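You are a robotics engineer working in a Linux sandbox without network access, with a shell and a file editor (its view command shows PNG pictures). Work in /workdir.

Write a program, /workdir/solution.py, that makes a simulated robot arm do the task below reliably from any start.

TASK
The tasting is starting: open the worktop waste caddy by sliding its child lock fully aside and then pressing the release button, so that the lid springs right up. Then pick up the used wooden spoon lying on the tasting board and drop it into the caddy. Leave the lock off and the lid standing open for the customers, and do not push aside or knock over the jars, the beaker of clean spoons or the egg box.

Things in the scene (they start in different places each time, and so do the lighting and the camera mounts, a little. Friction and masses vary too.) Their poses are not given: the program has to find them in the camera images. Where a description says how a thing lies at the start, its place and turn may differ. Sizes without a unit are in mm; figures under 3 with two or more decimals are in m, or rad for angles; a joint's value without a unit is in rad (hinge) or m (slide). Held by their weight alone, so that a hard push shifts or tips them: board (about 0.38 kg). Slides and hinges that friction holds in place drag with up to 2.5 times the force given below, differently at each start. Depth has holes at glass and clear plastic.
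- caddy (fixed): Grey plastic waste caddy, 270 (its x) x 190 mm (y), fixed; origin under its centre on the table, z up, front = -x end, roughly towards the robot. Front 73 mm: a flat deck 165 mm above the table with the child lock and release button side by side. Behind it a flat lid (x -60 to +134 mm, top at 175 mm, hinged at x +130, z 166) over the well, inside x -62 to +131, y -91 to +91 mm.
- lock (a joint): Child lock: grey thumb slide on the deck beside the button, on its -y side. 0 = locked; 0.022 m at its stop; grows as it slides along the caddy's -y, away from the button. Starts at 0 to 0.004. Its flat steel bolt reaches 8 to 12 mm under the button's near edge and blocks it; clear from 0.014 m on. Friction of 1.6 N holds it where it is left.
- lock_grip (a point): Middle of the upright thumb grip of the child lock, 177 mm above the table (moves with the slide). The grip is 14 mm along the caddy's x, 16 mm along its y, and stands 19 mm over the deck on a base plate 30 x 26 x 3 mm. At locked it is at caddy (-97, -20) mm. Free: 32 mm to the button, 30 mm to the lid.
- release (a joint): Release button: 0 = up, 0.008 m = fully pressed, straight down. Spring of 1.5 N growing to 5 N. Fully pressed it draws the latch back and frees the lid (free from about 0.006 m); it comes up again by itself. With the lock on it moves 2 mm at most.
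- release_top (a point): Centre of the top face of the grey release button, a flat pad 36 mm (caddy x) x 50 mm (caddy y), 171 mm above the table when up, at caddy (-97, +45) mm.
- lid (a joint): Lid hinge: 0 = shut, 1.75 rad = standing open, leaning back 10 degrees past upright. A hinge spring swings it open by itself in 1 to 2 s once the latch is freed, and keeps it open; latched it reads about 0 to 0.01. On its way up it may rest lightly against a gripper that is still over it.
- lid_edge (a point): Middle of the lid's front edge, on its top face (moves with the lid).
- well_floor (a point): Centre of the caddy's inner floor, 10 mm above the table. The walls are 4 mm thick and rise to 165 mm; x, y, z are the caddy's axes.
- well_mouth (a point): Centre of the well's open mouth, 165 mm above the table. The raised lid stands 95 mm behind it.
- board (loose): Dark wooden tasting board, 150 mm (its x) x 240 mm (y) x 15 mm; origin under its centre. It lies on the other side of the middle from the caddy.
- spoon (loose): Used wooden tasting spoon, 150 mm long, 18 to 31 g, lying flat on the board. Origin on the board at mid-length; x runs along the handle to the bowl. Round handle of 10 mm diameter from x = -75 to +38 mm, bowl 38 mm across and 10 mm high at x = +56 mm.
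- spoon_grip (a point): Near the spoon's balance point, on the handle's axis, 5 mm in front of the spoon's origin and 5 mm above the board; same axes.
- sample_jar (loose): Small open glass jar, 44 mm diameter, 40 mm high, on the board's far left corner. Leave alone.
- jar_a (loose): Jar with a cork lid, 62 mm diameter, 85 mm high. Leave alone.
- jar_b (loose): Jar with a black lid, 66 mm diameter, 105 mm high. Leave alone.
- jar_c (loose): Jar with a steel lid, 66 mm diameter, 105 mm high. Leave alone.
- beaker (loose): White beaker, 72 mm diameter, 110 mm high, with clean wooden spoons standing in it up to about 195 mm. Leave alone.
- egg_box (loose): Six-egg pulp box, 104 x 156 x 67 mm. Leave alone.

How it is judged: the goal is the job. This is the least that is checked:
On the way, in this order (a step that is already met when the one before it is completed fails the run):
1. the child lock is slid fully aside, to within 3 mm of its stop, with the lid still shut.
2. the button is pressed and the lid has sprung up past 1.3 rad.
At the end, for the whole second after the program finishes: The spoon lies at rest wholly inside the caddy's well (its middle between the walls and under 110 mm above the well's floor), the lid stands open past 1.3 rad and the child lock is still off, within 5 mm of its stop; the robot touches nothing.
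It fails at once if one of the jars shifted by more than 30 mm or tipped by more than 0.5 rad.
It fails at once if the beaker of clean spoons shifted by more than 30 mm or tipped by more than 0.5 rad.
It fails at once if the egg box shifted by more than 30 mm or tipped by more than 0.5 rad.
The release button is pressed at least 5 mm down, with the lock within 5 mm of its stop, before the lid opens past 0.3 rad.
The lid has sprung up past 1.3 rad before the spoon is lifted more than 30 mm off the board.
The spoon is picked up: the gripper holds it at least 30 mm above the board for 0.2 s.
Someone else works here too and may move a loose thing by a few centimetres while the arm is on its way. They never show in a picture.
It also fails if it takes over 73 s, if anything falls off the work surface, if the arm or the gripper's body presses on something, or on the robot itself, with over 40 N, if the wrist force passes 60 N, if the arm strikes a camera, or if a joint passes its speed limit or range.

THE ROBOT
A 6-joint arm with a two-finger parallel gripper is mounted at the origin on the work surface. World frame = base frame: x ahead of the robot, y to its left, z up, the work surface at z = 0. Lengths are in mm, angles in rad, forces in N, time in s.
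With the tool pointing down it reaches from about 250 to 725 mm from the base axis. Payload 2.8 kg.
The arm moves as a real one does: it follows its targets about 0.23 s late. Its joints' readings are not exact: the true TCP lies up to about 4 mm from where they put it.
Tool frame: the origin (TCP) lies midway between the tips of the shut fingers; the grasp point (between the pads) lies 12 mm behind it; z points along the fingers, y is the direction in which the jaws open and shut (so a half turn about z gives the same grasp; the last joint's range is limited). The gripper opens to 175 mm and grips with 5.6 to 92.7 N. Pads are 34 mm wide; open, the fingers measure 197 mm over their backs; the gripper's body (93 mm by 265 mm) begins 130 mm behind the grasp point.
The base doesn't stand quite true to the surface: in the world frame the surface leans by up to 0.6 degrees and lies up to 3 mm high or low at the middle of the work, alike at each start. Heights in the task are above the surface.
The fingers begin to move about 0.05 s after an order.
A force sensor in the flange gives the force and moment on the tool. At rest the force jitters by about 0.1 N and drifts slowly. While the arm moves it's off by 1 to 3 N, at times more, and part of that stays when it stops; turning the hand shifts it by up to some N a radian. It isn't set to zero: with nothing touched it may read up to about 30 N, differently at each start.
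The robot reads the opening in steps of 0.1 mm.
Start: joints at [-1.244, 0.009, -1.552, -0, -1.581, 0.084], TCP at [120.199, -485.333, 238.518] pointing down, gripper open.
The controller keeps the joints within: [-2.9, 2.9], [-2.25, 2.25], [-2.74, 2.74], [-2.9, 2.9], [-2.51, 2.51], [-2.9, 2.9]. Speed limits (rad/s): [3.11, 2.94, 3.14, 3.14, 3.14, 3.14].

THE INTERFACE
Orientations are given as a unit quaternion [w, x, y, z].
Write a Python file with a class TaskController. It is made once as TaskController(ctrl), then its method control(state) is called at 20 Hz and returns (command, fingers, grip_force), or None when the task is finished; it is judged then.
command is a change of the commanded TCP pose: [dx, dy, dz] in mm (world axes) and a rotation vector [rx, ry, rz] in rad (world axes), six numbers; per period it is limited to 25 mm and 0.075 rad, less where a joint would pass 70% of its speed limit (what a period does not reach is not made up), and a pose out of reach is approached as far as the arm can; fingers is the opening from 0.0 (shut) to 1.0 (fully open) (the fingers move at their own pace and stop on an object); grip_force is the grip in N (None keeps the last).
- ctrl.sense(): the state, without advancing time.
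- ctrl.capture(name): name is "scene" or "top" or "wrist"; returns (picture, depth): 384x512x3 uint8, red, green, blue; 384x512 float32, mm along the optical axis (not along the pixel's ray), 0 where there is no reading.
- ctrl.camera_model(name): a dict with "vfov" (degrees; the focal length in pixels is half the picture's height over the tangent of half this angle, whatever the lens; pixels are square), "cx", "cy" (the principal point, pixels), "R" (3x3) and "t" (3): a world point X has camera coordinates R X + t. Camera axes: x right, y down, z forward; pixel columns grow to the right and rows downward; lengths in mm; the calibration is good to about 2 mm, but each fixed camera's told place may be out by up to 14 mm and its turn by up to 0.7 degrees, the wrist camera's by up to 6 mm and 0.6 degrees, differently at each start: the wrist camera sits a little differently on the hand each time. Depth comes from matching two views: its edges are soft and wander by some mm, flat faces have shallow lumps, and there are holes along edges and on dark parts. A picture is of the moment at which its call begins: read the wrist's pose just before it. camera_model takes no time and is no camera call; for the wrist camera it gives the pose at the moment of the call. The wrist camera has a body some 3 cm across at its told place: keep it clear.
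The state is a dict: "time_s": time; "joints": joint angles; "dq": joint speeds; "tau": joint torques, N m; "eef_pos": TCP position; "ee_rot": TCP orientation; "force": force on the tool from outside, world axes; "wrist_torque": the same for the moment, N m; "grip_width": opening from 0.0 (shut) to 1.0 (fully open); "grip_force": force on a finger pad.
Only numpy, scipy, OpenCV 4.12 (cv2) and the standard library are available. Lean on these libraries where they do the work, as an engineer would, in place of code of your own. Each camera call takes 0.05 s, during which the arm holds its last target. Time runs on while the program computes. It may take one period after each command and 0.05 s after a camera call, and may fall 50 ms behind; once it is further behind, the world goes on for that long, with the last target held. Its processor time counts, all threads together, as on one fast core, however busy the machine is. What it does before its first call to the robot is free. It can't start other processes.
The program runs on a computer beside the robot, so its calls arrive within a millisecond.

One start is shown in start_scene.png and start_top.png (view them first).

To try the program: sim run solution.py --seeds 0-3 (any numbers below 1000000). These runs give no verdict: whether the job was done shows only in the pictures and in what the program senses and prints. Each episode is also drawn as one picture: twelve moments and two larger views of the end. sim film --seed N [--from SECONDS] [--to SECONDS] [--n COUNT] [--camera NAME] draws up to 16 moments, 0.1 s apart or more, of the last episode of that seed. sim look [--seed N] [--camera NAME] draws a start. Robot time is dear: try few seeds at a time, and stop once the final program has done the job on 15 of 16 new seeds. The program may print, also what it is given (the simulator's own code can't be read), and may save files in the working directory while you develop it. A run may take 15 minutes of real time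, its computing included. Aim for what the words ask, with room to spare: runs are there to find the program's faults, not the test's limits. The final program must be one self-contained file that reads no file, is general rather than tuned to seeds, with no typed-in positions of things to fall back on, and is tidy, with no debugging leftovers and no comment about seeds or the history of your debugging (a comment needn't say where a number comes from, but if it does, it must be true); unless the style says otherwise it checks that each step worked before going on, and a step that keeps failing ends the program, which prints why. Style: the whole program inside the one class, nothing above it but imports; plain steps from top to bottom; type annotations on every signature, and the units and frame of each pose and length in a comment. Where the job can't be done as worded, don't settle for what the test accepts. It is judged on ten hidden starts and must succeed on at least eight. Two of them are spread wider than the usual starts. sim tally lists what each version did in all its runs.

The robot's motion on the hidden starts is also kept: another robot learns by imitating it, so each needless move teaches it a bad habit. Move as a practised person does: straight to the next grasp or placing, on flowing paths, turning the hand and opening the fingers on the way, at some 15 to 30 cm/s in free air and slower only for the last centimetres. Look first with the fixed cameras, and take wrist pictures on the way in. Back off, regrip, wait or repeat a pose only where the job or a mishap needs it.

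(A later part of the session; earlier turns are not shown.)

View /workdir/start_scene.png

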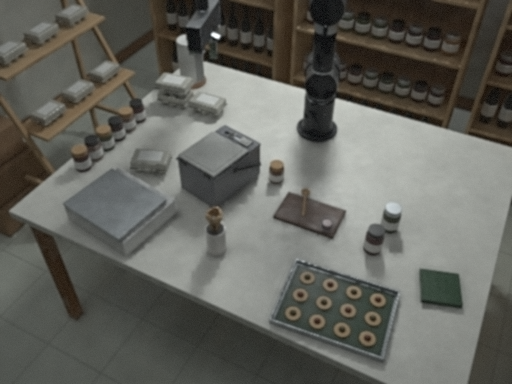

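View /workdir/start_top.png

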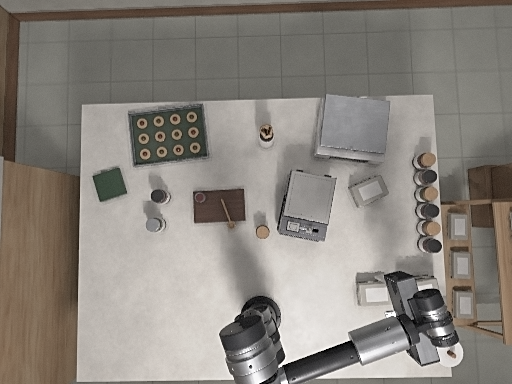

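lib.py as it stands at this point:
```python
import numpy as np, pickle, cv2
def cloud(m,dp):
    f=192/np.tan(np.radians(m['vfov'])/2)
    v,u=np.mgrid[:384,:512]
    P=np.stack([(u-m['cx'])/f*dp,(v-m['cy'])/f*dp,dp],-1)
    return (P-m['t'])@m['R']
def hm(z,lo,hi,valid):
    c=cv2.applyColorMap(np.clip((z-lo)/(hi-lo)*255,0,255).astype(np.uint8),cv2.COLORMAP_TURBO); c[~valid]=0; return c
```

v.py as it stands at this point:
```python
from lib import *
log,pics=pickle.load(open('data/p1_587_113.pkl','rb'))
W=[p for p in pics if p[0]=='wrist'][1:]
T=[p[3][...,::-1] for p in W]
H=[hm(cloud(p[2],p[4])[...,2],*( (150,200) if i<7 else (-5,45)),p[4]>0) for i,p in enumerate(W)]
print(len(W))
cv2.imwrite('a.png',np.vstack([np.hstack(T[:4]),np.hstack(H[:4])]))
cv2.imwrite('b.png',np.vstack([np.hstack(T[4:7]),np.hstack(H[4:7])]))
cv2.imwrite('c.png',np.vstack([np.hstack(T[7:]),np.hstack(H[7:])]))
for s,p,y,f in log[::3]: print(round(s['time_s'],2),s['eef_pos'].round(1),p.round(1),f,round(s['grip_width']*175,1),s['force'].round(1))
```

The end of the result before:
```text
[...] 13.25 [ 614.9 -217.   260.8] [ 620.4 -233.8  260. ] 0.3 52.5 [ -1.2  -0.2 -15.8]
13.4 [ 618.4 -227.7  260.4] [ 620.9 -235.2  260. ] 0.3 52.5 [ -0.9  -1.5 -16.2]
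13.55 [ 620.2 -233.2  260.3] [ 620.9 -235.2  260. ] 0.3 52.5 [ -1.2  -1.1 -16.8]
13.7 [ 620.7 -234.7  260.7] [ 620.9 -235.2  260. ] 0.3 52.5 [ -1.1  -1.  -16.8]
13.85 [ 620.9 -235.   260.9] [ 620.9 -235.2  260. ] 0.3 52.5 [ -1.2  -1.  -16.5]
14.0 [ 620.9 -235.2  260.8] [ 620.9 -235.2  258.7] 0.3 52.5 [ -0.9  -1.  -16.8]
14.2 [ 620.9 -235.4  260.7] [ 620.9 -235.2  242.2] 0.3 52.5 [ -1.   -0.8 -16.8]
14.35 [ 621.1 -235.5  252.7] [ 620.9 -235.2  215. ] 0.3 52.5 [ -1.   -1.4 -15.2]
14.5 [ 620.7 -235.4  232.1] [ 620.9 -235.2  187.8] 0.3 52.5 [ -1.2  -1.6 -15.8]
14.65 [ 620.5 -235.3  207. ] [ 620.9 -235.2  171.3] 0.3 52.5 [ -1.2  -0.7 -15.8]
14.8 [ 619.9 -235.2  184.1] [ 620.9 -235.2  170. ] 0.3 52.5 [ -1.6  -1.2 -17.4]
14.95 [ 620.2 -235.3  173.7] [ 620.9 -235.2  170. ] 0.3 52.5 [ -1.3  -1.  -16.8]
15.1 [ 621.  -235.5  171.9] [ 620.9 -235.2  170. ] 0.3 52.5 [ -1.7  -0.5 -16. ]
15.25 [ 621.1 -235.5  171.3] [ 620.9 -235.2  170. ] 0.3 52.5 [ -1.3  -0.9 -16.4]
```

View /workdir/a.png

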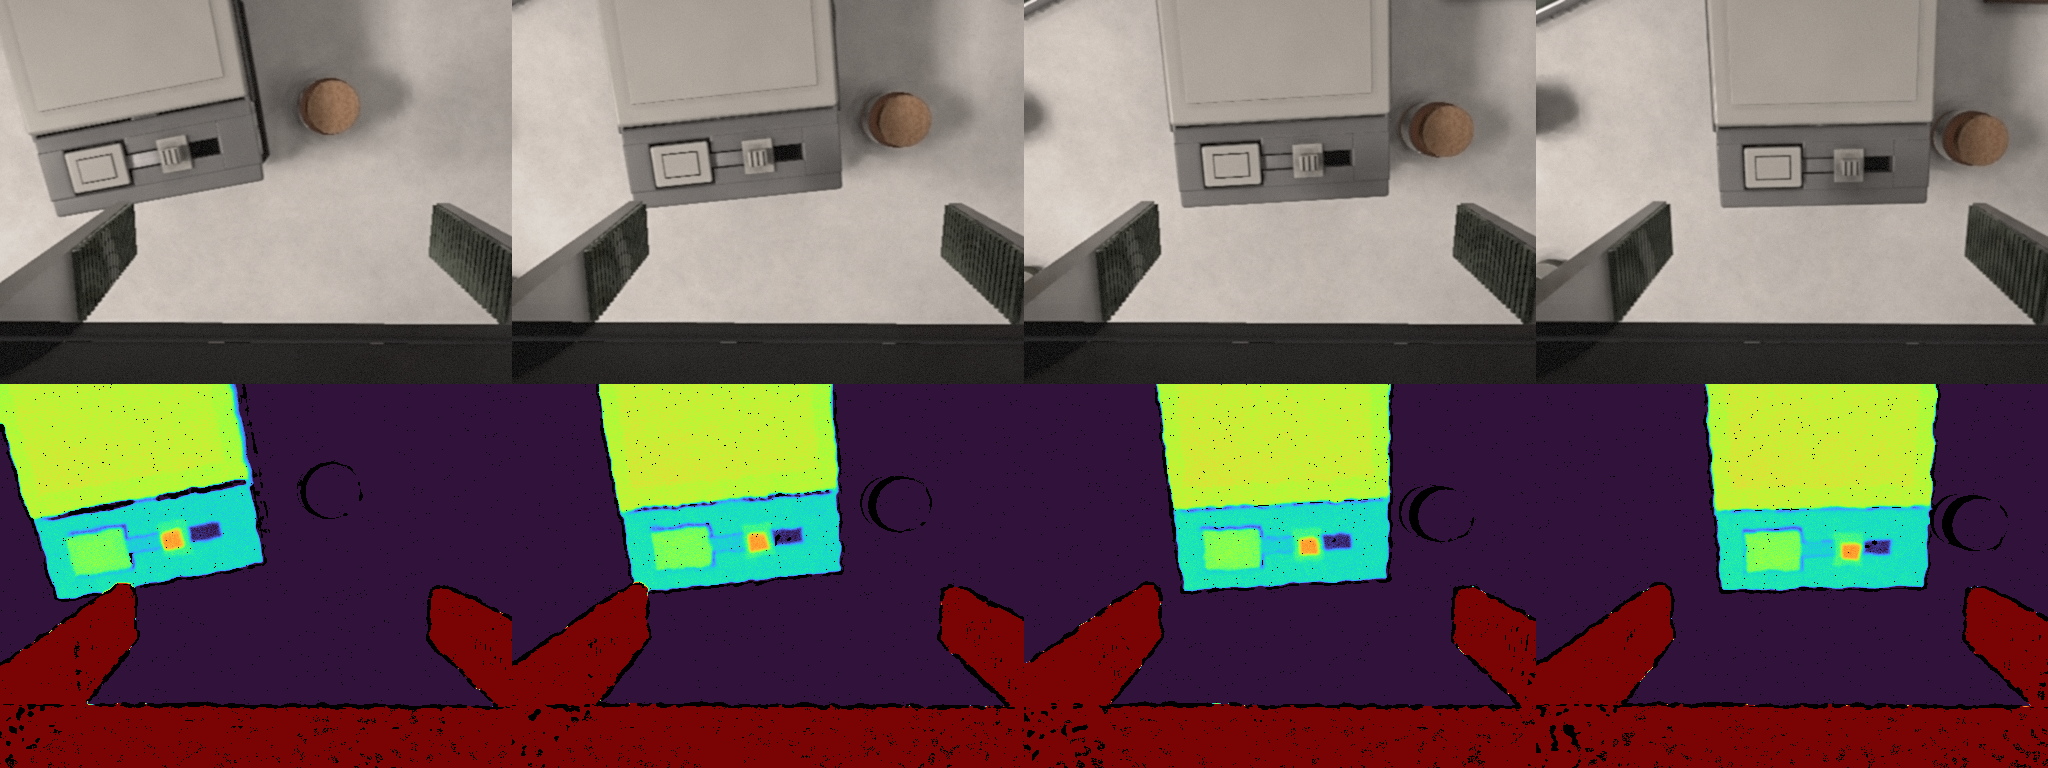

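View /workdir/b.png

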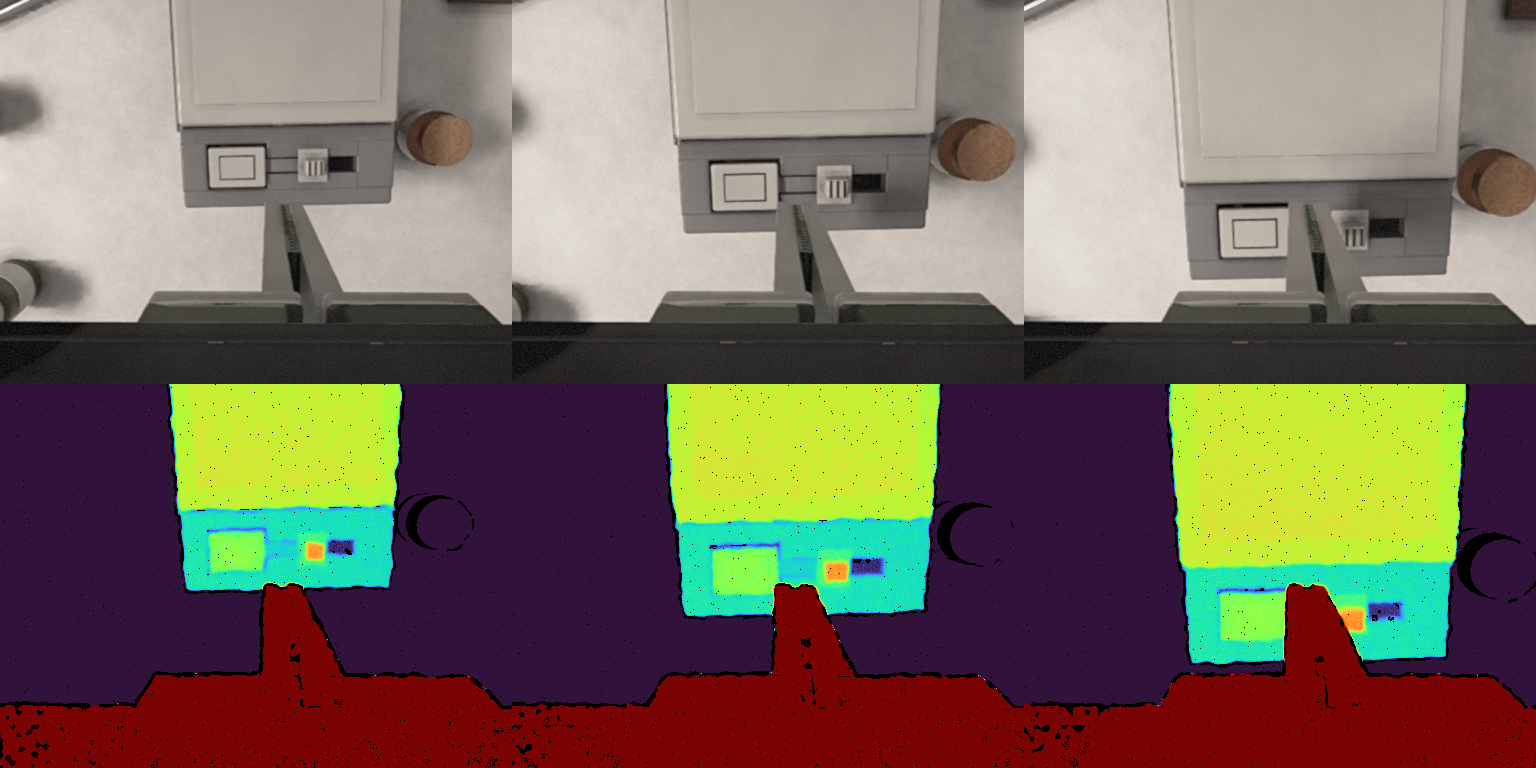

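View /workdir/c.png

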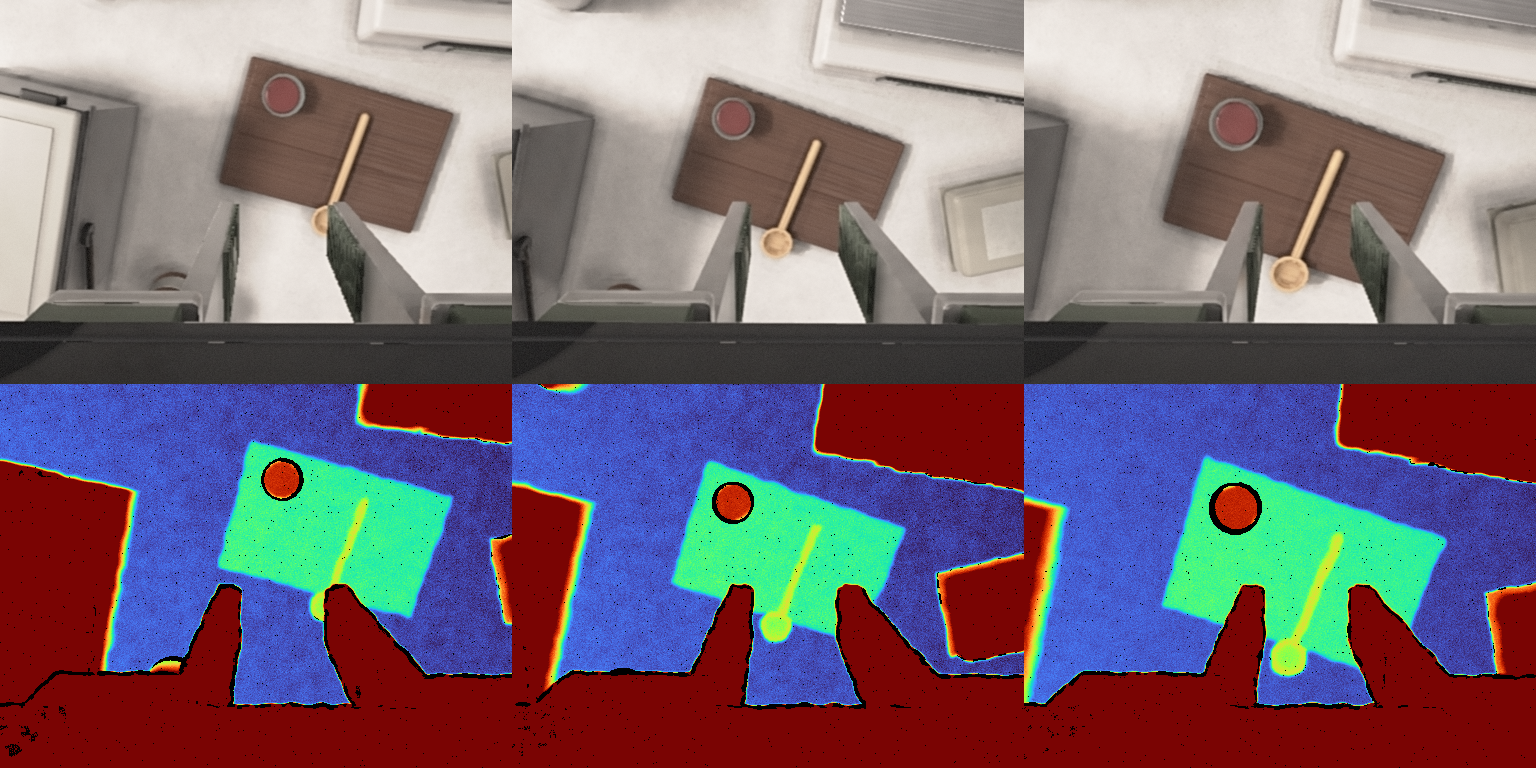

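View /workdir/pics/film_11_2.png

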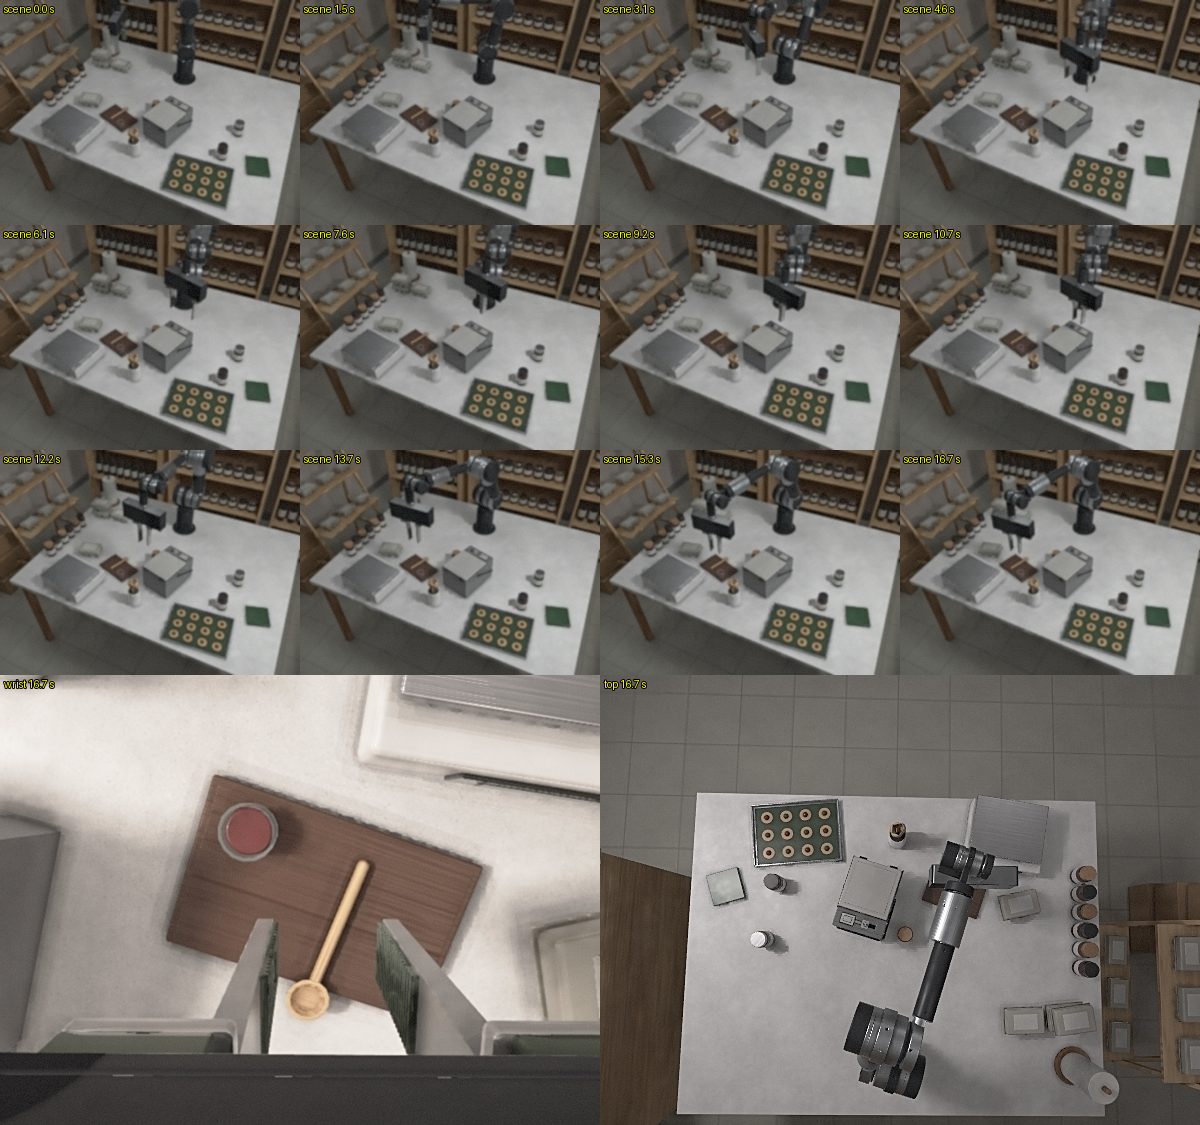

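```bash
cd /workdir; cat > v.py <<'E'
from lib import *
import glob
from scipy.spatial.transform import Rotation as Rot
np.set_printoptions(precision=2,suppress=True,linewidth=150)
crops=[]
for fn in sorted(glob.glob('data/p1_*')):
    log,pics=pickle.load(open(fn,'rb'))
    W=[p for p in pics if p[0]=='wrist']
    print(fn)
    for i,(n,s,m,im,dp) in enumerate(W):
        R=Rot.from_quat(s['ee_rot'],scalar_first=True).as_matrix()
        P=cloud(m,dp); T=(P-s['eef_pos'])@R
        if i==0: print('cam in tool',(-m['R'].T@m['t']-s['eef_pos'])@R, (m['R']@R).round(4))
        ok=dp>0
        if 1<=i<=7:
            g=ok&(P[...,2]>179)&(P[...,2]<192)&(T[...,2]>10)
            g=cv2.morphologyEx(cv2.morphologyEx(g.astype(np.uint8),cv2.MORPH_CLOSE,np.ones((3,3))),cv2.MORPH_OPEN,np.ones((7,7)))
            nn,l,st,_=cv2.connectedComponentsWithStats(g)
            lid=ok&(P[...,2]>160)&(P[...,2]<190)&(T[...,2]>10)
            print(i,s['eef_pos'],[ (P[(l==k)&ok].mean(0),st[k,4]) for k in range(1,nn)],np.median(P[lid][:,2]))
        if i in(0,5,10):
            for z0,z1 in[(-8,-2),(-20,-10),(-40,-30),(-70,-60),(-110,-100)]:
                f=ok&(T[...,2]>z0)&(T[...,2]<z1)
                q=T[f]
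                print('   w',round(s['grip_width']*175,1),z0,'x',np.percentile(q[:,0],[2,50,90,98]),'y-',np.percentile(q[q[:,1]<0,1],[2,50,98]),'y+',np.percentile(q[q[:,1]>0,1],[2,50,98]))
            f=ok&(T[...,2]>-20)&(T[...,2]<12); print('   ztip',np.percentile(T[f][:,2],[90,95,98,99.5]))
        if i==5:
            crops.append(np.vstack([cv2.resize(x[185:305,230:350],None,fx=5,fy=5,interpolation=cv2.INTER_NEAREST) for x in (im[...,::-1],hm(T[...,2],-60,10,ok))]))
cv2.imwrite('a.png',np.hstack(crops))
E
python3 v.py
```

View /workdir/a.png

```text
data/p1_544_-144.pkl
cam in tool [  76.19  -13.43 -243.31] [[ 0.    1.    0.  ]
 [-0.98  0.   -0.21]
 [-0.21 -0.    0.98]]
   w 174.9 -8 x [-32.21   4.68  16.1   16.8 ] y- [-108.64  -93.35  -92.11] y+ [ 82.41  83.86 100.61]
   w 174.9 -20 x [-26.74   4.18  16.4   17.47] y- [-105.07  -91.76  -91.13] y+ [81.66 82.67 97.21]
   w 174.9 -40 x [-19.94   5.26  16.48  17.56] y- [-105.66  -91.63  -90.74] y+ [81.88 82.63 93.52]
   w 174.9 -70 x [-16.05   5.36  16.38  17.62] y- [-104.46  -91.68  -90.78] y+ [81.8  82.97 92.3 ]
   w 174.9 -110 x [-1.79 11.05 16.94 17.23] y- [-101.72  -94.41  -92.35] y+ [36.89 70.23 78.11]
   ztip [-0.63  4.34  7.5  11.32]
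1 [ 313.38 -290.27  277.45] [(array([ 494.3 , -139.51,  179.32]), np.int32(1616)), (array([ 465.08, -210.91,  185.2 ]), np.int32(509))] 168.17243329851698
2 [ 363.98 -239.13  289.4 ] [(array([ 496.5 , -117.08,  179.61]), np.int32(4312)), (array([ 464.61, -210.73,  184.9 ]), np.int32(325))] 168.09015890250637
3 [ 394.76 -209.59  295.53] [(array([ 514.35, -140.6 ,  179.46]), np.int32(9038)), (array([ 541.9 , -236.88,  178.61]), np.int32(117)), (array([ 464.26, -210.67,  184.89]), np.int32(290))] 173.8138568277286
4 [ 420.54 -184.25  300.65] [(array([ 529.2 , -146.03,  179.32]), np.int32(15073)), (array([ 462.91, -210.68,  184.62]), np.int32(299))] 177.48400986826775
5 [ 420.66 -184.09  300.6 ] [(array([542.29, -71.46, 178.27]), np.int32(28)), (array([ 529.  , -142.69,  179.4 ]), np.int32(13899)), (array([ 567.84, -196.88,  178.6 ]), np.int32(56)), (array([ 570.77, -206.16,  178.59]), np.int32(70)), (array([ 532.03, -232.37,  178.71]), np.int32(49)), (array([ 482.69, -125.42,  178.79]), np.int32(237)), (array([ 462.74, -210.87,  185.03]), np.int32(305))] 177.46841276972577
   w 0.4 -8 x [-36.15  15.48  16.51  16.79] y- [-35.96 -10.08  -0.53] y+ [ 0.37  5.34 81.16]
   w 0.4 -20 x [-30.57  16.62  17.22  17.37] y- [-16.47  -8.81  -0.39] y+ [ 0.2   3.39 96.69]
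   w 0.4 -40 x [-8.37 16.44 17.38 17.58] y- [-16.12  -7.97  -0.2 ] y+ [ 0.23  2.93 18.32]
   w 0.4 -70 x [-2.38 16.97 17.64 17.89] y- [-55.13  -7.7   -0.29] y+ [ 0.22  3.75 13.38]
   w 0.4 -110 x [ 1.18 17.   17.59 17.81] y- [-47.84  -9.56  -0.32] y+ [ 0.19  4.37 51.18]
   ztip [ 2.73  6.34  8.65 10.94]
6 [ 425.48 -182.79  240.97] [(array([ 524.84, -140.49,  179.32]), np.int32(16569)), (array([ 569.22, -198.28,  178.67]), np.int32(63)), (array([526.93, -74.74, 178.52]), np.int32(63)), (array([ 568.51, -219.71,  178.49]), np.int32(111)), (array([519.77, -76.72, 178.72]), np.int32(56)), (array([ 548.71, -210.28,  178.5 ]), np.int32(115)), (array([ 547.79, -230.61,  178.46]), np.int32(88)), (array([ 484.92, -132.92,  178.57]), np.int32(106)), (array([ 479.15, -119.08,  178.72]), np.int32(72)), (array([ 463.56, -210.24,  185.1 ]), np.int32(446))] 177.20430285325398
7 [ 451.93 -174.44  215.96] [(array([ 534.77, -139.88,  179.35]), np.int32(26468)), (array([ 587.91, -172.  ,  178.8 ]), np.int32(120)), (array([ 586.94, -186.44,  178.7 ]), np.int32(63)), (array([ 581.79, -181.13,  178.6 ]), np.int32(122)), (array([542.61, -70.92, 178.56]), np.int32(94)), (array([529.18, -75.75, 178.54]), np.int32(133)), (array([ 574.19, -221.25,  178.44]), np.int32(56)), (array([ 572.02, -215.29,  178.47]), np.int32(49)), (array([ 555.36, -219.75,  178.44]), np.int32(49)), (array([ 532.78, -232.61,  178.82]), np.int32(49)), (array([ 486.46, -138.45,  178.57]), np.int32(102)), (array([ 464.85, -211.04,  184.76]), np.int32(505))] 178.058970417711
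   w 52.5 -8 x [-54.25   6.96  15.89  16.19] y- [-114.14  -35.11  -30.8 ] y+ [21.61 22.77 39.43]
   w 52.5 -20 x [-32.07  13.39  16.83  17.08] y- [-72.7  -34.52 -30.47] y+ [20.8  22.02 34.4 ]
   w 52.5 -40 x [-22.56  13.35  17.3   17.56] y- [-45.93 -32.63 -30.24] y+ [20.37 21.84 33.95]
   w 52.5 -70 x [-16.22  15.03  17.06  17.53] y- [-49.33 -32.92 -30.29] y+ [21.26 21.89 34.75]
   w 52.5 -110 x [-0.14 16.07 17.5  17.81] y- [-63.33 -34.85 -32.85] y+ [24.07 24.96 38.16]
   ztip [ 1.59  6.4   9.04 11.5 ]
data/p1_568_270.pkl
cam in tool [  76.19  -13.43 -243.28] [[ 0.    1.    0.  ]
 [-0.98  0.   -0.21]
 [-0.21 -0.    0.98]]
   w 174.9 -8 x [-60.1    2.42  14.41  15.41] y- [-115.38  -88.9   -54.84] y+ [ 87.87  89.03 103.46]
   w 174.9 -20 x [-25.6    3.1   15.31  16.37] y- [-108.92  -86.88  -85.63] y+ [ 87.59  88.36 103.19]
   w 174.9 -40 x [-18.1    5.11  15.62  16.22] y- [-102.44  -86.43  -85.21] y+ [ 87.05  88.27 104.26]
   w 174.9 -70 x [-19.26   4.37  15.48  16.34] y- [-99.83 -86.56 -85.8 ] y+ [87.35 88.62 95.75]
   w 174.9 -110 x [-4.01 10.46 16.22 16.65] y- [-97.67 -88.63 -85.92] y+ [28.89 71.83 73.98]
   ztip [-0.66  4.79  8.93 10.77]
1 [404.58 217.76 293.93] [(array([547.07, 277.93, 183.54]), np.int32(29055)), (array([476.56, 347.33, 179.53]), np.int32(1757)), (array([453.87, 281.92, 188.45]), np.int32(394))] 182.47840029299266
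2 [427.47 267.19 297.42] [(array([545.  , 277.47, 183.15]), np.int32(27102)), (array([476.79, 348.06, 179.4 ]), np.int32(1611)), (array([454.09, 282.51, 188.06]), np.int32(398))] 181.93674249161438
3 [438.37 293.24 299.2 ] [(array([544.82, 277.42, 182.96]), np.int32(26671)), (array([478.21, 351.04, 179.33]), np.int32(1305)), (array([454.79, 281.7 , 187.92]), np.int32(374))] 181.72837507283572
4 [446.24 313.31 300.65] [(array([545.18, 277.55, 182.81]), np.int32(26480)), (array([477.91, 349.43, 179.06]), np.int32(1292)), (array([455.45, 281.2 , 187.42]), np.int32(369))] 181.5775277327846
5 [446.25 313.38 300.59] [(array([545.22, 277.78, 182.8 ]), np.int32(26443)), (array([478.51, 349.58, 179.05]), np.int32(1371)), (array([455.04, 281.89, 187.47]), np.int32(372))] 181.56956075967184
   w 0.4 -8 x [-46.88  13.56  15.78  16.42] y- [-112.08   -3.45   -0.28] y+ [ 0.46  9.61 66.77]
   w 0.4 -20 x [-31.49  15.34  16.83  17.06] y- [-19.94  -5.53  -0.19] y+ [ 0.29  5.12 37.05]
   w 0.4 -40 x [-25.66  15.33  15.95  16.23] y- [-62.53  -5.77  -0.29] y+ [ 0.32  5.67 42.6 ]
   w 0.4 -70 x [-10.29  16.08  16.67  16.88] y- [-102.97   -5.79   -0.19] y+ [ 0.52  7.2  16.9 ]
   w 0.4 -110 x [ 6.64 15.92 16.56 16.84] y- [-39.68  -6.42  -0.97] y+ [ 3.92  7.79 43.04]
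   ztip [ 1.2   4.83  7.17 10.78]
6 [451.15 311.67 240.95] [(array([541.67, 278.01, 182.78]), np.int32(34665)), (array([476.84, 348.99, 178.97]), np.int32(1746)), (array([455.77, 281.24, 187.96]), np.int32(586))] 181.58021952988804
7 [477.21 302.34 215.91] [(array([552.96, 273.63, 182.85]), np.int32(50408)), (array([478.2 , 350.01, 179.28]), np.int32(2149)), (array([455.6 , 276.21, 187.6 ]), np.int32(302))] 182.2048798247467
   w 52.5 -8 x [-35.24   5.8   15.47  16.26] y- [-43.97 -29.32 -25.47] y+ [26.48 27.97 44.42]
   w 52.5 -20 x [-24.37  13.99  16.73  17.12] y- [-44.74 -29.74 -24.66] y+ [25.69 27.47 40.8 ]
   w 52.5 -40 x [-24.14  11.73  16.24  16.54] y- [-39.44 -28.74 -24.51] y+ [26.05 27.13 37.71]
   w 52.5 -70 x [-16.73  12.45  15.98  16.38] y- [-37.58 -27.71 -24.36] y+ [26.2  27.53 41.15]
   w 52.5 -110 x [-2.6  15.12 16.5  16.78] y- [-48.96 -30.23 -26.97] y+ [29.62 30.92 42.27]
   ztip [ 1.43  6.56 10.02 11.15]
data/p1_587_113.pkl
cam in tool [  76.19  -13.44 -243.3 ] [[ 0.    1.    0.  ]
 [-0.98  0.   -0.21]
 [-0.21 -0.    0.98]]
   w 174.9 -8 x [-27.44   2.98  14.03  15.7 ] y- [-107.28  -87.48  -86.21] y+ [ 87.53  89.04 112.39]
   w 174.9 -20 x [-21.14   2.75  14.43  15.67] y- [-100.77  -86.85  -86.  ] y+ [87.52 88.52 98.66]
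   w 174.9 -40 x [-19.31   3.16  14.34  15.08] y- [-103.75  -87.13  -86.04] y+ [87.7  88.61 99.15]
   w 174.9 -70 x [-17.57   3.09  14.48  15.3 ] y- [-103.44  -87.3   -86.38] y+ [87.44 88.41 95.98]
   w 174.9 -110 x [-2.62 10.08 15.37 15.63] y- [-98.84 -90.12 -85.66] y+ [ 5.37 50.44 65.58]
   ztip [-0.26  5.33  8.19 10.09]
1 [405.72  51.15 291.1 ] [(array([544.1 , 161.43, 178.65]), np.int32(107)), (array([467.77, 114.71, 184.2 ]), np.int32(306))] 176.29177657788745
2 [436.34 102.13 295.93] [(array([568.67, 137.48, 178.65]), np.int32(56)), (array([568.03, 163.89, 178.6 ]), np.int32(77)), (array([568.55, 183.12, 178.61]), np.int32(64)), (array([548.85, 156.97, 178.69]), np.int32(853)), (array([552.6 , 188.8 , 178.68]), np.int32(141)), (array([468.1 , 115.46, 184.28]), np.int32(283))] 176.5111567445519
3 [451.87 130.26 298.58] [(array([609.41, 171.81, 178.42]), np.int32(72)), (array([561.57, 151.12, 178.64]), np.int32(869)), (array([583.66, 176.9 , 178.67]), np.int32(128)), (array([556.29, 173.79, 178.82]), np.int32(914)), (array([468.37, 115.04, 184.34]), np.int32(268))] 176.73334292594765
4 [463.52 152.46 300.66] [(array([588.28, 175.72, 178.79]), np.int32(206)), (array([581.07, 146.57, 178.34]), np.int32(122)), (array([557.49, 168.15, 178.81]), np.int32(1778)), (array([556.43, 135.13, 178.62]), np.int32(184)), (array([524.09,  67.43, 178.51]), np.int32(84)), (array([531.61, 115.54, 178.74]), np.int32(319)), (array([541.3 , 144.37, 178.82]), np.int32(79)), (array([468.38, 114.72, 184.43]), np.int32(258))] 176.92139412869867
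5 [463.52 152.57 300.61] [(array([596.52, 173.  , 178.67]), np.int32(150)), (array([585.5 , 141.95, 178.58]), np.int32(49)), (array([581.74, 178.16, 178.62]), np.int32(223)), (array([559.71, 105.17, 178.63]), np.int32(252)), (array([572.53, 138.8 , 178.6 ]), np.int32(80)), (array([556.95, 138.95, 178.67]), np.int32(277)), (array([560.76, 154.28, 178.84]), np.int32(230)), (array([555.29, 176.33, 178.9 ]), np.int32(1048)), (array([529.79,  88.47, 178.79]), np.int32(117)), (array([540.69, 144.15, 178.77]), np.int32(307)), (array([533.93, 115.27, 178.75]), np.int32(200)), (array([529.58, 102.55, 178.75]), np.int32(91)), (array([468.2 , 114.57, 184.47]), np.int32(260))] 176.93410719902232
   w 0.4 -8 x [ 7.51 14.54 15.27 15.66] y- [-9.85 -5.21 -0.44] y+ [ 0.66  6.27 14.85]
   w 0.4 -20 x [-25.99  14.95  15.42  15.55] y- [-10.22  -5.78  -0.29] y+ [ 0.17  5.24 57.64]
   w 0.4 -40 x [-25.12  14.84  15.36  15.52] y- [-10.97  -5.45  -0.19] y+ [ 0.38  6.23 78.15]
   w 0.4 -70 x [ 1.12 14.52 15.2  15.5 ] y- [-10.92  -6.07  -0.14] y+ [ 0.31  5.8  19.78]
   w 0.4 -110 x [-0.12 14.71 15.39 15.69] y- [-50.28  -7.35  -2.08] y+ [ 2.2   5.78 51.26]
   ztip [ 3.95  7.36  9.36 11.08]
6 [468.42 150.96 240.95] [(array([613.87, 171.02, 178.7 ]), np.int32(137)), (array([594.79, 162.34, 178.58]), np.int32(171)), (array([583.07, 143.62, 178.58]), np.int32(64)), (array([575.53, 118.95, 178.55]), np.int32(79)), (array([559.8 , 163.4 , 178.89]), np.int32(3912)), (array([585.4 , 180.12, 178.93]), np.int32(114)), (array([557.17, 129.51, 178.59]), np.int32(236)), (array([540.77,  93.02, 178.75]), np.int32(138)), (array([519.77,  64.1 , 178.67]), np.int32(561)), (array([535.08, 121.66, 178.77]), np.int32(597)), (array([525.03, 103.6 , 178.77]), np.int32(71)), (array([519.35,  89.02, 178.75]), np.int32(49)), (array([469.25, 115.06, 184.51]), np.int32(404))] 177.15048092660447
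7 [494.89 142.57 216.05] [(array([603.98, 136.17, 178.47]), np.int32(63)), (array([611.46, 163.95, 178.67]), np.int32(56)), (array([600.35, 157.37, 178.76]), np.int32(115)), (array([556.11, 139.17, 178.93]), np.int32(11223)), (array([590.  , 139.82, 178.73]), np.int32(77)), (array([593.25, 151.06, 178.97]), np.int32(49)), (array([585.56, 132.9 , 178.65]), np.int32(171)), (array([570.24,  92.67, 178.77]), np.int32(91)), (array([573.93, 134.42, 178.78]), np.int32(107)), (array([546.57,  67.03, 178.7 ]), np.int32(163)), (array([530.23,  63.26, 178.64]), np.int32(77)), (array([519.68,  51.01, 178.71]), np.int32(200)), (array([513.24,  63.09, 178.74]), np.int32(77)), (array([469.24, 114.55, 185.02]), np.int32(457))] 177.62747245406547
   w 52.5 -8 x [-56.63   7.09  14.38  14.67] y- [-49.55 -27.03 -25.26] y+ [27.   28.27 37.91]
   w 52.5 -20 x [-32.47  11.67  14.91  15.22] y- [-43.94 -29.52 -25.47] y+ [26.32 27.34 44.44]
   w 52.5 -40 x [-31.93  11.08  14.91  15.22] y- [-54.56 -28.43 -24.86] y+ [26.28 27.13 40.03]
   w 52.5 -70 x [-18.35  12.52  15.2   15.59] y- [-45.46 -28.35 -24.85] y+ [26.39 27.16 42.83]
   w 52.5 -110 x [-2.23 14.29 15.19 15.56] y- [-65.66 -31.46 -28.09] y+ [28.58 30.11 47.8 ]
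   ztip [ 2.88  5.13  9.05 10.59]
```

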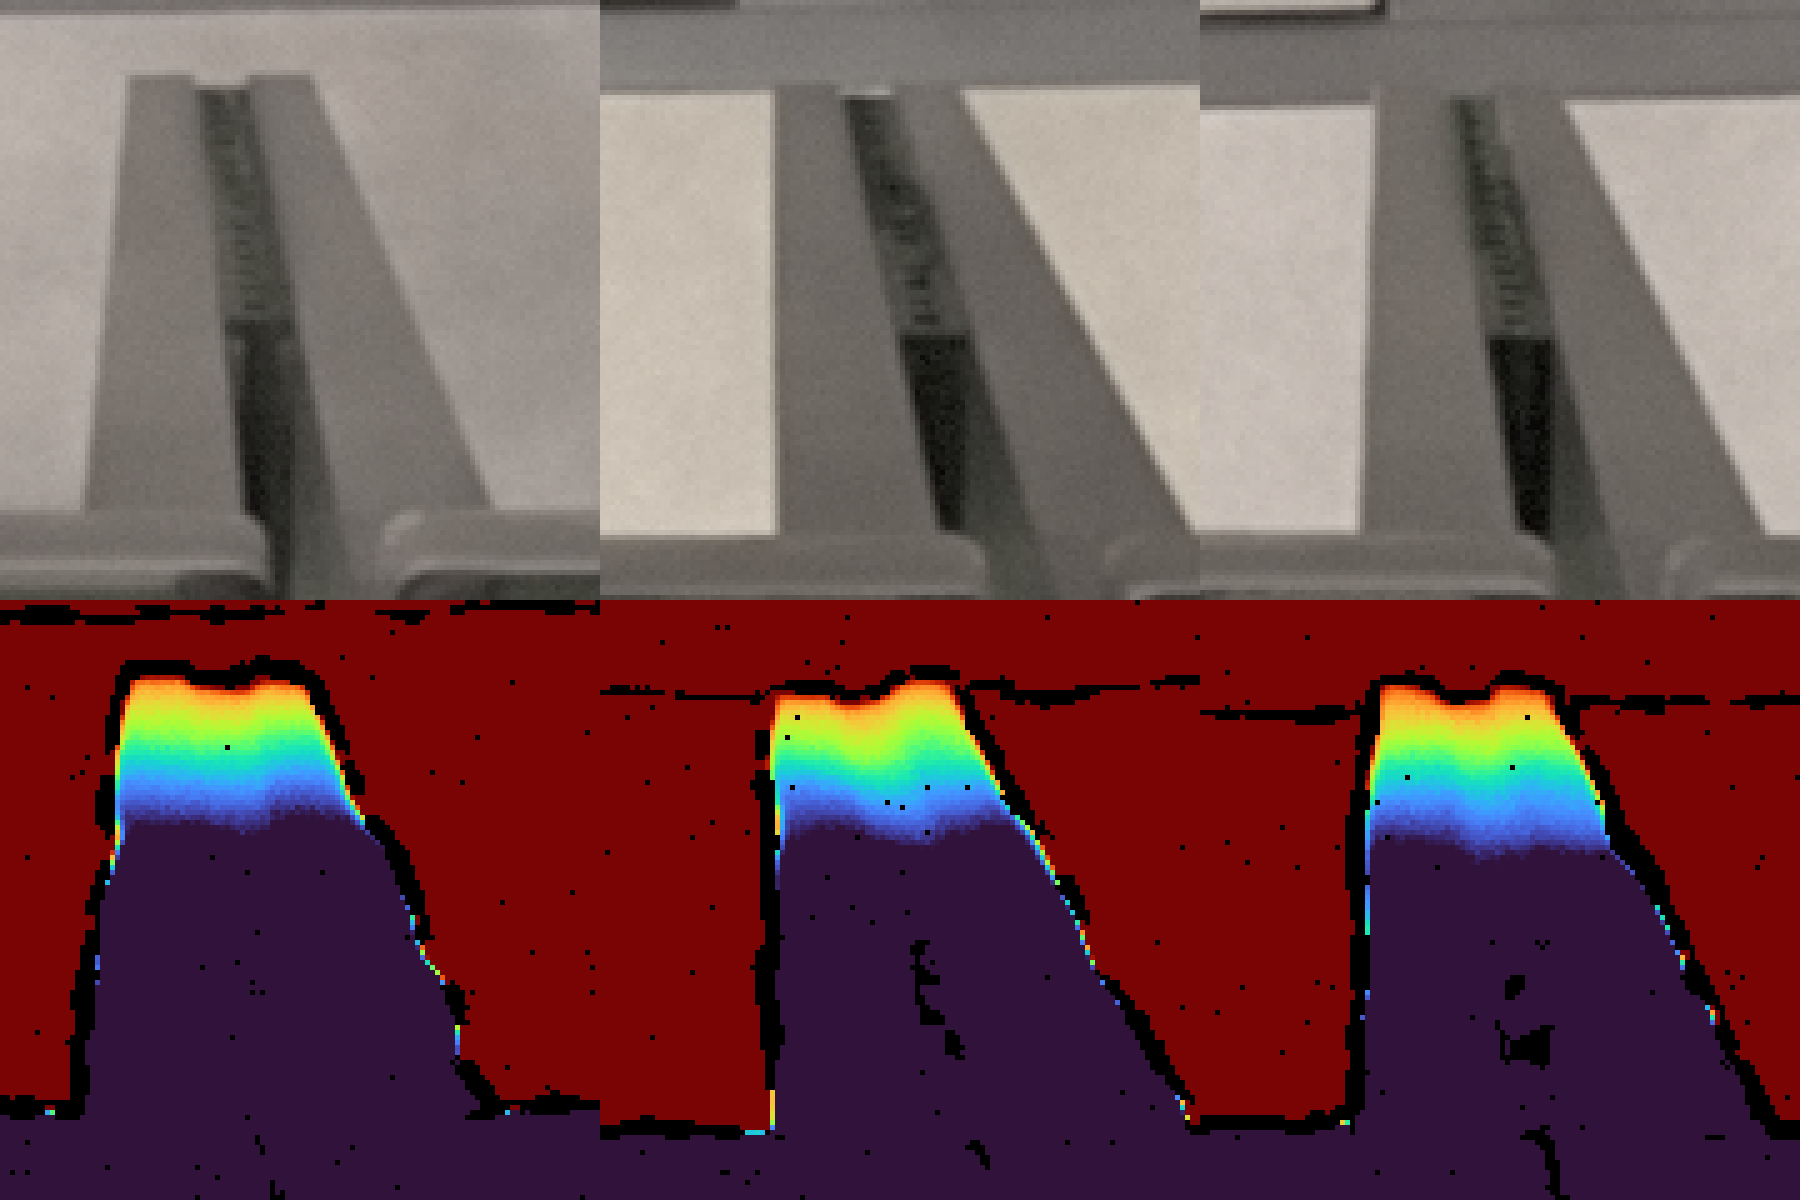

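```bash
cd /workdir; cat > v.py <<'E'
from lib import *
import glob
from scipy.spatial.transform import Rotation as Rot
np.set_printoptions(precision=2,suppress=True,linewidth=170)
def plane(q):
    k=np.ones(len(q),bool)
    for i in range(4):
        A=np.c_[q[:,:2],np.ones(len(q))]; c=np.linalg.lstsq(A[k],q[k,2],rcond=None)[0]; r=q[:,2]-A@c; k=abs(r)<3*1.5*np.median(abs(r))
    return c,r[k].std()
for k in range(8):
    d=pickle.load(open(f'data/p0_{k}.pkl','rb')); s=d['state']; m,im,dp=d['wrist']
    R=Rot.from_quat(s['ee_rot'],scalar_first=True).as_matrix()
    P=cloud(m,dp); T=(P-s['eef_pos'])@R; ok=dp>0
    if k<2:
        for v in range(318,384,4): print(v,np.median(T[v,200:300][ok[v,200:300]],0) if ok[v,200:300].any() else None)
    q=P[ok&(abs(P[...,2])<15)]; c,sd=plane(q-[120,-485,0]); 
    b=T[345:380][ok[345:380]]; 
    f=ok&(T[...,2]>-55)&(T[...,2]<-10)&(abs(T[...,0]-2)<9)&(abs(abs(T[...,1])-87.5)<10); q=T[f]
    yl,yr=np.median(q[q[:,1]<0,1]),np.median(q[q[:,1]>0,1])
    print(k,'table',np.degrees(c[:2]),c[2].round(2),sd.round(2),'body',np.median(b,0),'y',round((yl+yr)/2,2),round(yr-yl,2))
for fn in sorted(glob.glob('data/p1_*')):
    log,pics=pickle.load(open(fn,'rb'))
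    W=[p for p in pics if p[0]=='wrist']
    n,s,m,im,dp=W[5]
    R=Rot.from_quat(s['ee_rot'],scalar_first=True).as_matrix()
    P=cloud(m,dp); T=(P-s['eef_pos'])@R; ok=dp>0
    print(fn)
    for v in range(288,384,6): print(v,np.median(T[v,180:250][ok[v,180:250]],0) if ok[v,180:250].any() else None)
    for n,s,m,im,dp in W:
        P=cloud(m,dp);q=P[(dp>0)&(abs(P[...,2])<10)]; c,sd=plane(q-[*s['eef_pos'][:2],0]);print(s['eef_pos'],np.degrees(c[:2]),c[2].round(2),sd.round(2))
E
python3 v.py
```

```text
318 [   8.61  -16.49 -122.8 ]
322 [  30.23  -15.01 -162.98]
326 [  30.38  -15.8  -164.8 ]
330 [  30.33  -14.96 -166.22]
334 [  30.44  -15.89 -167.84]
338 [  30.51  -14.6  -169.33]
342 [  30.51  -14.11 -170.7 ]
346 [  30.48  -13.92 -171.96]
350 [  30.39  -15.96 -173.1 ]
354 [  30.36  -15.72 -174.3 ]
358 [  30.3   -15.32 -175.4 ]
362 [  30.39  -15.47 -176.69]
366 [  30.36  -14.65 -177.77]
370 [  30.44  -15.14 -178.98]
374 [  30.39  -15.36 -179.97]
378 [  30.52  -15.75 -181.18]
382 [  30.41  -14.18 -182.03]
0 table [0.01 0.64] 2.02 0.93 body [  30.37  -13.11 -176.7 ] y -4.27 174.32
318 [-193.46  -24.09  237.54]
322 [  10.63  -27.14 -128.72]
326 [  28.03  -14.9  -160.75]
330 [  28.09  -15.24 -162.43]
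334 [  28.07  -15.01 -163.91]
338 [  28.09  -15.56 -165.41]
342 [  28.1   -15.52 -166.85]
346 [  28.3   -15.11 -168.55]
350 [  28.21  -14.7  -169.75]
354 [  28.17  -14.41 -170.99]
358 [  28.11  -15.03 -172.14]
362 [  28.02  -15.01 -173.22]
366 [  28.05  -15.61 -174.46]
370 [  28.    -14.97 -175.54]
374 [  28.15  -14.15 -176.85]
378 [  28.17  -14.23 -177.97]
382 [  28.    -14.04 -178.8 ]
1 table [-0.32  0.39] -1.84 0.93 body [  28.05  -14.   -173.23] y 0.75 175.2
2 table [0.35 0.67] 2.11 0.93 body [  29.34  -14.66 -175.04] y 0.95 174.55
3 table [0.14 0.7 ] 1.48 0.93 body [  32.76  -13.45 -180.14] y -0.57 175.28
4 table [-0.02  0.68] -6.05 0.94 body [  34.01  -13.6  -181.93] y -0.36 175.62
5 table [0.06 0.69] 4.17 0.92 body [  32.22  -13.62 -179.35] y 1.21 174.73
6 table [-0.1   0.43] -2.38 0.93 body [  36.81  -14.04 -186.  ] y 1.01 174.98
7 table [-0.29  0.79] 2.36 0.93 body [  32.69  -14.98 -180.09] y -2.11 174.48
data/p1_544_-144.pkl
288 [  18.07  -22.19 -121.71]
294 [  27.83  -24.25 -145.48]
300 [  27.74  -23.88 -148.47]
306 [  27.69  -23.55 -151.36]
312 [  27.6   -23.43 -154.02]
318 [  29.17  -23.14 -159.51]
324 [  30.37  -22.14 -164.02]
330 [  30.49  -23.33 -166.49]
336 [  30.5   -21.89 -168.66]
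342 [  30.44  -20.75 -170.62]
348 [  30.29  -20.93 -172.33]
354 [  30.29  -20.97 -174.2 ]
360 [  30.16  -21.17 -175.8 ]
366 [  30.25  -20.96 -177.63]
372 [  30.3   -19.96 -179.33]
378 [  30.43  -20.57 -181.08]
[ 120.13 -484.99  237.9 ] [0.01 0.64] 2.0 0.93
[ 313.38 -290.27  277.45] [-0.25  0.72] 2.22 0.98
[ 363.98 -239.13  289.4 ] [-0.32  0.7 ] 2.48 1.0
[ 394.76 -209.59  295.53] [-0.35  0.67] 2.64 1.01
[ 420.54 -184.25  300.65] [-0.37  0.65] 2.88 1.02
[ 420.66 -184.09  300.6 ] [-0.37  0.65] 2.88 1.02
[ 425.48 -182.79  240.97] [-0.37  0.65] 2.73 0.93
[ 451.93 -174.44  215.96] [-0.38  0.66] 2.78 0.9
[484.78 297.85 261.55] [-0.44  0.7 ] 6.8 0.92
[490.18 357.73 260.73] [-0.44  0.68] 7.43 0.9
[490.29 358.02 171.17] [-0.43  0.7 ] 7.31 0.79
data/p1_568_270.pkl
288 [-177.79  -74.45  288.16]
294 [  20.88  -24.34 -131.42]
300 [  26.82  -24.2  -146.63]
306 [  26.67  -23.88 -149.4 ]
312 [  26.75  -23.55 -152.44]
318 [  26.93  -23.52 -155.48]
324 [  27.98  -23.22 -159.86]
330 [  29.13  -22.3  -164.19]
336 [  29.2   -22.83 -166.52]
342 [  29.24  -21.95 -168.68]
348 [  29.31  -21.9  -170.8 ]
354 [  29.22  -21.49 -172.58]
360 [  29.38  -20.5  -174.63]
366 [  29.38  -20.65 -176.37]
372 [  29.33  -20.51 -177.96]
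378 [  29.43  -21.13 -179.7 ]
[ 120.14 -485.    237.92] [0.35 0.68] 2.11 0.92
[404.58 217.76 293.93] [-0.18  1.06] 5.97 0.98
[427.47 267.19 297.42] [-0.23  1.04] 6.45 0.95
[438.37 293.24 299.2 ] [-0.24  1.03] 6.76 0.95
[446.24 313.31 300.65] [-0.26  1.03] 6.98 0.95
[446.25 313.38 300.59] [-0.24  1.03] 6.98 0.95
[451.15 311.67 240.95] [-0.23  1.03] 6.91 0.86
[477.21 302.34 215.91] [-0.21  1.04] 6.81 0.84
[541.52 -22.98 261.41] [-0.29  1.1 ] 4.13 0.95
[557.51 -93.3  260.65] [-0.3   1.07] 3.65 0.94
[557.68 -93.56 171.02] [-0.31  1.09] 3.58 0.83
data/p1_587_113.pkl
288 [-165.59  -92.19  262.61]
294 [  25.72  -24.69 -141.17]
300 [  25.6   -24.48 -144.24]
306 [  25.57  -24.18 -147.3 ]
312 [  25.46  -23.9  -150.05]
318 [  25.59  -23.63 -153.08]
324 [  27.9   -22.87 -159.72]
330 [  28.1   -22.54 -162.45]
336 [  28.07  -22.28 -164.65]
342 [  28.04  -22.15 -166.78]
348 [  28.1   -21.9  -168.92]
354 [  28.08  -21.62 -170.84]
360 [  28.09  -21.47 -172.74]
366 [  28.15  -21.51 -174.6 ]
372 [  28.15  -21.16 -176.32]
378 [  28.07  -20.76 -177.83]
[ 120.14 -484.99  237.9 ] [-0.32  0.39] -1.87 0.93
[405.72  51.15 291.1 ] [-0.33  0.41] 0.34 1.0
[436.34 102.13 295.93] [-0.33  0.41] 0.88 1.02
[451.87 130.26 298.58] [-0.33  0.4 ] 1.16 1.02
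[463.52 152.46 300.66] [-0.32  0.4 ] 1.41 1.02
[463.52 152.57 300.61] [-0.33  0.41] 1.39 1.01
[468.42 150.96 240.95] [-0.33  0.41] 1.48 0.92
[494.89 142.57 216.05] [-0.33  0.4 ] 1.55 0.9
[ 597.61 -165.98  260.64] [-0.19  0.35] -0.66 0.98
[ 620.93 -235.24  260.79] [-0.19  0.34] -0.98 0.99
[ 621.08 -235.54  170.97] [-0.18  0.34] -0.85 0.86
```

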